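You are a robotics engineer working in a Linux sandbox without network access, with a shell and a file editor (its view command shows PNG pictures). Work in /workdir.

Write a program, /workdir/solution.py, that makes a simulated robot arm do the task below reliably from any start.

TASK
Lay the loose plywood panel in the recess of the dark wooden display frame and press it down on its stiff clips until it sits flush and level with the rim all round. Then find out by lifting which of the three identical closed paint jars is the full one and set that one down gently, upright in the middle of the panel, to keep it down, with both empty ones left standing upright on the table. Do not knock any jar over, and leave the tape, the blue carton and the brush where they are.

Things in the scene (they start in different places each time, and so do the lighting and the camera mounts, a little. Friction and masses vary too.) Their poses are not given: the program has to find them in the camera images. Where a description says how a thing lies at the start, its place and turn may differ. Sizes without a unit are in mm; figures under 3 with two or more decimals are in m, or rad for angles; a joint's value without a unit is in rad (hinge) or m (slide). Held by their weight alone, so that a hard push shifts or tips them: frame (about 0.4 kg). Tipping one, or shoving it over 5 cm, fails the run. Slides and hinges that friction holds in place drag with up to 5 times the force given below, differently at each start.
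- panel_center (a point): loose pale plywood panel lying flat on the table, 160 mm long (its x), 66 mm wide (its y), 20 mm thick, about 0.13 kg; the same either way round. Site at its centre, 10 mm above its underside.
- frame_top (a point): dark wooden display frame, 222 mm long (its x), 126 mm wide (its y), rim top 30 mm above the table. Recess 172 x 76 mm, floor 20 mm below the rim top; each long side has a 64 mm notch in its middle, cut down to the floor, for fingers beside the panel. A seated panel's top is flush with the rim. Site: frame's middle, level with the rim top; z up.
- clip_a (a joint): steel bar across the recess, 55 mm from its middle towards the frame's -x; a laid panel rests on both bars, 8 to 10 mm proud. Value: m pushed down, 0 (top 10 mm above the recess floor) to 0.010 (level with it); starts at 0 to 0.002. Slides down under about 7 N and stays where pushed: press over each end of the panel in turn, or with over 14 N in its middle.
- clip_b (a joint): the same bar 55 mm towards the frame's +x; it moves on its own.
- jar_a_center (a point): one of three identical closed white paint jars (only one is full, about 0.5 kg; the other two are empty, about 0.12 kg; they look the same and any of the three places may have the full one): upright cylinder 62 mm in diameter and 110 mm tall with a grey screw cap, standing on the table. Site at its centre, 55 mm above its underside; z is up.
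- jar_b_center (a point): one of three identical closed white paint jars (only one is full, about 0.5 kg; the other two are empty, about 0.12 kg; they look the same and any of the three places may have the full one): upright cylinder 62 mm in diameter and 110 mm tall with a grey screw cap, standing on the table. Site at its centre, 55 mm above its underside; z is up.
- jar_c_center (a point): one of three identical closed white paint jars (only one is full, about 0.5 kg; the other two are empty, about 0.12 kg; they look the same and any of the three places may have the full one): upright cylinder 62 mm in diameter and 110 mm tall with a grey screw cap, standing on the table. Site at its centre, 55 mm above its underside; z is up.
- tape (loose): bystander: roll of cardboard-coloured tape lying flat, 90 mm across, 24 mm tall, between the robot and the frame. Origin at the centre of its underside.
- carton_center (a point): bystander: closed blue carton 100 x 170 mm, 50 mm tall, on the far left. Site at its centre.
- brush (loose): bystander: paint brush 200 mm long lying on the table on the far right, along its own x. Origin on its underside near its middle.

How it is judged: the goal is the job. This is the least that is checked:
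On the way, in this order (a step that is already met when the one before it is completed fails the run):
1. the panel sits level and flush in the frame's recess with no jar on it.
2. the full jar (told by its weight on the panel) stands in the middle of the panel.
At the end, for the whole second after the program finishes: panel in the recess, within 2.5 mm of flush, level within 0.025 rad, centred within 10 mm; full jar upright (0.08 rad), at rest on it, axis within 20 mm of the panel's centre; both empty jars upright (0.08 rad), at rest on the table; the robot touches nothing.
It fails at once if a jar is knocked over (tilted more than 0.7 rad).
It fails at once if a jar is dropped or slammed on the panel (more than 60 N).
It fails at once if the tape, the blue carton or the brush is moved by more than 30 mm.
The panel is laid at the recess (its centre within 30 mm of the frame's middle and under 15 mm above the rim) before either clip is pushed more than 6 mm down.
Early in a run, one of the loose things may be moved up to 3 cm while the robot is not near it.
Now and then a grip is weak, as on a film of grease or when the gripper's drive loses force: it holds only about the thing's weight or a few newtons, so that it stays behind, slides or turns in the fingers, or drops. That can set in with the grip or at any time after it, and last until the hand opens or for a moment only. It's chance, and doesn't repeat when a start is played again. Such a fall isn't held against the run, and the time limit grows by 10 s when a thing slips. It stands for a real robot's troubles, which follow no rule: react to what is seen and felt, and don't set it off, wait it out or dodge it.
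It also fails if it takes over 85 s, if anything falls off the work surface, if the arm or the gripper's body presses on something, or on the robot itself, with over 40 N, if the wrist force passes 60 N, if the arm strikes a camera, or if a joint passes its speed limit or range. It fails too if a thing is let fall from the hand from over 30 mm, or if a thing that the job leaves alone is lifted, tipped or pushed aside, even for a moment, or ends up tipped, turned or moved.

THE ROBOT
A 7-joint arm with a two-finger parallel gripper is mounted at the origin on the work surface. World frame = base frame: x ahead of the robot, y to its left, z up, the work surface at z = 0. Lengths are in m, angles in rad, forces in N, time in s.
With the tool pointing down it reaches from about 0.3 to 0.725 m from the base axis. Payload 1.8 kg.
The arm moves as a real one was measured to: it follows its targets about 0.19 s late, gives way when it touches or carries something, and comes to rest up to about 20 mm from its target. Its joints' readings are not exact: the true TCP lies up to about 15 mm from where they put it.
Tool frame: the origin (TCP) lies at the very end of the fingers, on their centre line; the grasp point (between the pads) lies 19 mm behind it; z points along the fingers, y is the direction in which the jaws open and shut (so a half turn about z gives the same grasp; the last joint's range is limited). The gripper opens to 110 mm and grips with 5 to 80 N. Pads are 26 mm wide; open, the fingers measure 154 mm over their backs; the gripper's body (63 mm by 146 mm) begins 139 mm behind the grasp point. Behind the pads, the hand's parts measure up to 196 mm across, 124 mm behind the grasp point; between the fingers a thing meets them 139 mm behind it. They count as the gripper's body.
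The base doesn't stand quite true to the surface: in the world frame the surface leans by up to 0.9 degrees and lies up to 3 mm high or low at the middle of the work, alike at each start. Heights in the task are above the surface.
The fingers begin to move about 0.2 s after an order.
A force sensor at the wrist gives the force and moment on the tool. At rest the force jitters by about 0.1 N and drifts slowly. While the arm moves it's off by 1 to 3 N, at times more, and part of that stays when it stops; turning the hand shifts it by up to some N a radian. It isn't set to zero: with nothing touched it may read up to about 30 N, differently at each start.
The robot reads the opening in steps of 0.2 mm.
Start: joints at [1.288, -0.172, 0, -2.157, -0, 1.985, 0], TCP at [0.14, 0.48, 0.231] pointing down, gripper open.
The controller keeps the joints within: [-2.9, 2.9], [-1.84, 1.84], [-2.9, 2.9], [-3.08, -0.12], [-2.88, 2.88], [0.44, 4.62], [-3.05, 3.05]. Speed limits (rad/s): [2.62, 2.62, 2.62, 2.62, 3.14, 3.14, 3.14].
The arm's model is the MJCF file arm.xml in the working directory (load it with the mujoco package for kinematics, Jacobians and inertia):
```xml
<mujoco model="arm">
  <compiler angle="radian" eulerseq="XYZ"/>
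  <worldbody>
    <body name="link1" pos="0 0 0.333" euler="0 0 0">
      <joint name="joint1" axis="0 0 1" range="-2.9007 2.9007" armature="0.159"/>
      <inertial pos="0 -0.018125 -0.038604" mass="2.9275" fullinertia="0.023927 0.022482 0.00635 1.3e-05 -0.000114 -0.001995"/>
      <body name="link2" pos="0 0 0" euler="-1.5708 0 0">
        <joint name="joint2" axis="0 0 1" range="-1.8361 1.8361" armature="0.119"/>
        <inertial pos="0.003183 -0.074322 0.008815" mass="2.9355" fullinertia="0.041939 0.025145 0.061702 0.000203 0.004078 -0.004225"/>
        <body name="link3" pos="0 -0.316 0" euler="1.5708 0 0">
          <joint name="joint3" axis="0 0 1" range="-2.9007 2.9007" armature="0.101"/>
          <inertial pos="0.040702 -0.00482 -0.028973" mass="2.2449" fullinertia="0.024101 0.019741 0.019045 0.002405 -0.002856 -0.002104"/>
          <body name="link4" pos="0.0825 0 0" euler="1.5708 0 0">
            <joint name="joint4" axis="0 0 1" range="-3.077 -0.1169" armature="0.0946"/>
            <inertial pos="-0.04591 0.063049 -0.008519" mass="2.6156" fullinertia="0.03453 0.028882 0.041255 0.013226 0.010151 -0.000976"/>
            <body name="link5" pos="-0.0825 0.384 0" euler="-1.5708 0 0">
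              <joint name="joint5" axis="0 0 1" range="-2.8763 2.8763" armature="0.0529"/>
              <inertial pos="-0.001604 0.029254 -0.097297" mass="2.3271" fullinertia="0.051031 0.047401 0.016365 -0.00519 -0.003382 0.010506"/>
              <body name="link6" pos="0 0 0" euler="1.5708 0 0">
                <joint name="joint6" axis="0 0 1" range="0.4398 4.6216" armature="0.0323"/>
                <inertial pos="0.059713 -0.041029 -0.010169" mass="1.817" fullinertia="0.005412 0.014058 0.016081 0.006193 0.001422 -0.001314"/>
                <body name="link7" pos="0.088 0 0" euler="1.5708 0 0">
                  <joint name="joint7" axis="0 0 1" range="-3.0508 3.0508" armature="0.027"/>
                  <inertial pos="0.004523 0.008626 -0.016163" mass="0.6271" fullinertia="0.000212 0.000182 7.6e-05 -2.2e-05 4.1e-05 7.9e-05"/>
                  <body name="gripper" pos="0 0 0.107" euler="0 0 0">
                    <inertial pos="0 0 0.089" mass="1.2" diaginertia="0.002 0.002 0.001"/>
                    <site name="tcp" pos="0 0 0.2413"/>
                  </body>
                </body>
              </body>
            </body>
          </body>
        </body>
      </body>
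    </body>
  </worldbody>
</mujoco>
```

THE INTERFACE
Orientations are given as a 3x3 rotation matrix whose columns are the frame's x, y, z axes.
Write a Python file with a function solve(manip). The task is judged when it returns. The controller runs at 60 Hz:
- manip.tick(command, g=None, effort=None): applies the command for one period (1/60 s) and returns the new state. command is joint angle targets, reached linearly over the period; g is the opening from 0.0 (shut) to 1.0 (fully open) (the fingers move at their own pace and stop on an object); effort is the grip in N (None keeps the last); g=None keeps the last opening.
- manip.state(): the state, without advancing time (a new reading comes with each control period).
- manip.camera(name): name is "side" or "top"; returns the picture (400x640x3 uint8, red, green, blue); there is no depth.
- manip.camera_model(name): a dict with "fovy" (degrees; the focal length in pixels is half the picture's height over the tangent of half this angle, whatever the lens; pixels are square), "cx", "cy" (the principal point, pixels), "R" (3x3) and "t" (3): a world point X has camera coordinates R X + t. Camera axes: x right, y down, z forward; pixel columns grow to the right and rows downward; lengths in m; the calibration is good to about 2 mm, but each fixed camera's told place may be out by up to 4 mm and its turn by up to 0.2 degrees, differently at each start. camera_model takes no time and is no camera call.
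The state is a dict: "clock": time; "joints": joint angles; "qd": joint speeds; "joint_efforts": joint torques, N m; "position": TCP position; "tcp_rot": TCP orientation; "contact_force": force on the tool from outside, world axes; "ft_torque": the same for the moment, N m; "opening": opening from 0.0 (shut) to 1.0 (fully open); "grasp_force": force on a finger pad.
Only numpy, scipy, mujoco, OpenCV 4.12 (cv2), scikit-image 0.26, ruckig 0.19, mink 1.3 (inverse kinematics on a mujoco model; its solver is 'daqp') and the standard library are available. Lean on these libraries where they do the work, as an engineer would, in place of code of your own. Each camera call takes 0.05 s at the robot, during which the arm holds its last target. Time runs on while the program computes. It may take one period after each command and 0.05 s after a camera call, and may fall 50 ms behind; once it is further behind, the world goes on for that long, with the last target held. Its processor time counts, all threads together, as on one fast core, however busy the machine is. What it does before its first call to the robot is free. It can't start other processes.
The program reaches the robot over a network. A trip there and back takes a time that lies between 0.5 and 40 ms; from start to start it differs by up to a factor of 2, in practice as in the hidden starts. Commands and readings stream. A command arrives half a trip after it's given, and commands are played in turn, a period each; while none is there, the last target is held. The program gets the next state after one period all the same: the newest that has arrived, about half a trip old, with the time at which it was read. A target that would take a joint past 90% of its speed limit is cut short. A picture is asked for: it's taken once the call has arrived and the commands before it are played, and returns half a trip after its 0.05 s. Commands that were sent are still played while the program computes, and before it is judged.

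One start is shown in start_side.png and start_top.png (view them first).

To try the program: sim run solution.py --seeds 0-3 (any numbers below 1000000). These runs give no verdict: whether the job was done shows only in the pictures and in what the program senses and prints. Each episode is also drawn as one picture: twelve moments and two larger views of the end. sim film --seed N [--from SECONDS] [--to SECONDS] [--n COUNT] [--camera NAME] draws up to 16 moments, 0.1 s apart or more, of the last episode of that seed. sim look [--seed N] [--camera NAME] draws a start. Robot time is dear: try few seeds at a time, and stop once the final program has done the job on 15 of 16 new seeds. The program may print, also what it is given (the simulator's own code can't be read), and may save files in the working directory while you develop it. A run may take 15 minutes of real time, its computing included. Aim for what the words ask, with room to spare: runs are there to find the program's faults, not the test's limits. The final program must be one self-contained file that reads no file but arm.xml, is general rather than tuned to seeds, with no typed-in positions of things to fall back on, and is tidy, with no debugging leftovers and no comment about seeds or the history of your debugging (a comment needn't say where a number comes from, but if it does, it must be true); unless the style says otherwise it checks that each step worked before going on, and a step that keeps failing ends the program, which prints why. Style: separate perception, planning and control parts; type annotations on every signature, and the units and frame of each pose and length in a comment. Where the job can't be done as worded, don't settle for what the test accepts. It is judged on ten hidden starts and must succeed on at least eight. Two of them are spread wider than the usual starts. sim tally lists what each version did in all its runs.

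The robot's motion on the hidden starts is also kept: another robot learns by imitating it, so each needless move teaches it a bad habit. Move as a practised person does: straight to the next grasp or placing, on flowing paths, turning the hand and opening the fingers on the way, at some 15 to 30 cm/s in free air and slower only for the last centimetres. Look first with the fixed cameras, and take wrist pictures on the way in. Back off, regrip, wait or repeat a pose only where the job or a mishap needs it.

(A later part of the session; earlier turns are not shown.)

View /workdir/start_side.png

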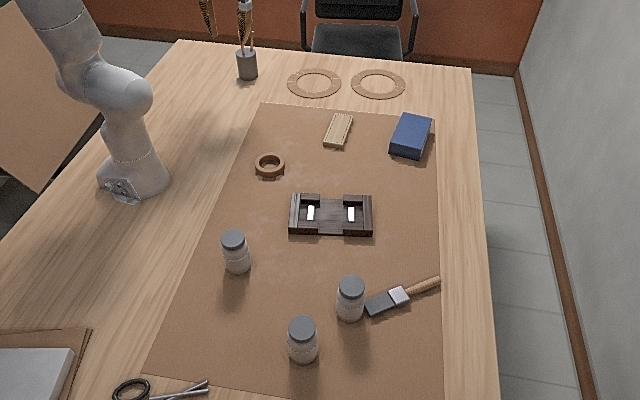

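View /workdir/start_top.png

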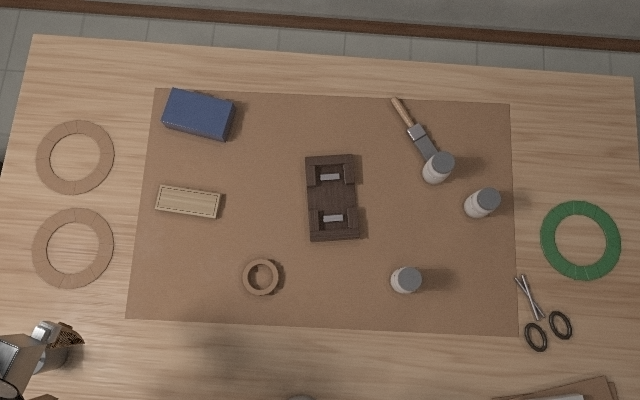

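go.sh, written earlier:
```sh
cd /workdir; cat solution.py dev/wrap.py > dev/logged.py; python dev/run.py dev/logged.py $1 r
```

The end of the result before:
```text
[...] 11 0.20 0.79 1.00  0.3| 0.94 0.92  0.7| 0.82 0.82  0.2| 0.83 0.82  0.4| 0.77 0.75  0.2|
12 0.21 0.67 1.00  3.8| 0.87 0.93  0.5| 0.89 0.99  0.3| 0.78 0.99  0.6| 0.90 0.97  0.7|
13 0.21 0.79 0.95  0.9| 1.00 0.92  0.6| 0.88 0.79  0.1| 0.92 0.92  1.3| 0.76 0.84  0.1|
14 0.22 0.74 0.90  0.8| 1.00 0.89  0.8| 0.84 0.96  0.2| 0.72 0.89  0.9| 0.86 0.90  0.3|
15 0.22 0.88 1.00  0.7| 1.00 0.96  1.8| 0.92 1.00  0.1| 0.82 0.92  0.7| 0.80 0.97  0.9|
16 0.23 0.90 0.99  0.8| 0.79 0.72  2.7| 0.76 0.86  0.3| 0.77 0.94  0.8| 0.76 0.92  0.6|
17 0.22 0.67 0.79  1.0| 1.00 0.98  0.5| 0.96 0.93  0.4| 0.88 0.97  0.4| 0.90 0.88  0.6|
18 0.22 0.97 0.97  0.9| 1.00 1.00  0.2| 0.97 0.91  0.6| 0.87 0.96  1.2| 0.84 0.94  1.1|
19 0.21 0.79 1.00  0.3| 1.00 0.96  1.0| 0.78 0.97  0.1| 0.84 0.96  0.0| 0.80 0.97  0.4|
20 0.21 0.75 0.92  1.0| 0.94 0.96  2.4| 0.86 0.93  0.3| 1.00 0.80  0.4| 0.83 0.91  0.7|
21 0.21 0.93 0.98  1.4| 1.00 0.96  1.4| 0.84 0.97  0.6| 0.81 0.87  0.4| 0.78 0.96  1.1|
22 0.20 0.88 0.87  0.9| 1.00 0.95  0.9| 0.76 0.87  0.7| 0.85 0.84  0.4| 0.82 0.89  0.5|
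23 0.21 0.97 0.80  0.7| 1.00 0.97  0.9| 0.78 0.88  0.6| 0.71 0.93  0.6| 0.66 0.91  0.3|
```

```bash
cd /workdir; bash dev/go.sh 0-3
```

```text
seed 0: ran (46.06 s, 0.59 s of it while the program computed)
  peaks (forces smoothed over 0.04 s; joint_speed as a share of its limit): {'wrist_N': 46.79, 'joint_speed': 0.41}
  printed:
    the panel caught on the rim
    the panel caught on the rim
    the panel caught on the rim
    trying to seat the panel: the panel does not go into the recess
    trying to seat the panel: an end of the panel stays 6 mm proud
    trying to seat the panel: an end of the panel stays 6 mm proud
    trying to seat the panel: the hand bumped into something
    giving up: could not seat the panel in 4 tries
seed 1: ran (41.32 s, 0.57 s of it while the program computed)
  peaks (forces smoothed over 0.04 s; joint_speed as a share of its limit): {'wrist_N': 45.94, 'joint_speed': 0.26}
  printed:
    trying to seat the panel: an end of the panel stays 6 mm proud
    trying to seat the panel: the hand bumped into something
    trying to seat the panel: the hand bumped into something
    trying to seat the panel: the hand bumped into something
    giving up: could not seat the panel in 4 tries
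seed 2: ran (41.86 s, 0.58 s of it while the program computed)
  peaks (forces smoothed over 0.04 s; joint_speed as a share of its limit): {'wrist_N': 45.98, 'joint_speed': 0.27}
  printed:
    trying to seat the panel: an end of the panel stays 7 mm proud
    trying to seat the panel: an end of the panel stays 6 mm proud
    trying to seat the panel: an end of the panel stays 6 mm proud
    trying to seat the panel: an end of the panel stays 6 mm proud
    giving up: could not seat the panel in 4 tries
seed 3: ran (41.84 s, 0.57 s of it while the program computed)
  peaks (forces smoothed over 0.04 s; joint_speed as a share of its limit): {'wrist_N': 44.63, 'joint_speed': 0.3}
  printed:
    trying to seat the panel: the hand bumped into something
    trying to seat the panel: the hand bumped into something
    trying to seat the panel: the hand bumped into something
    trying to seat the panel: the hand bumped into something
    giving up: could not seat the panel in 4 tries
seed 0 drawn, picture: /workdir/pics/film_36_0.png
seed 1 drawn, picture: /workdir/pics/film_36_1.png
seed 2 drawn, picture: /workdir/pics/film_36_2.png
seed 3 drawn, picture: /workdir/pics/film_36_3.png
4 run
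```

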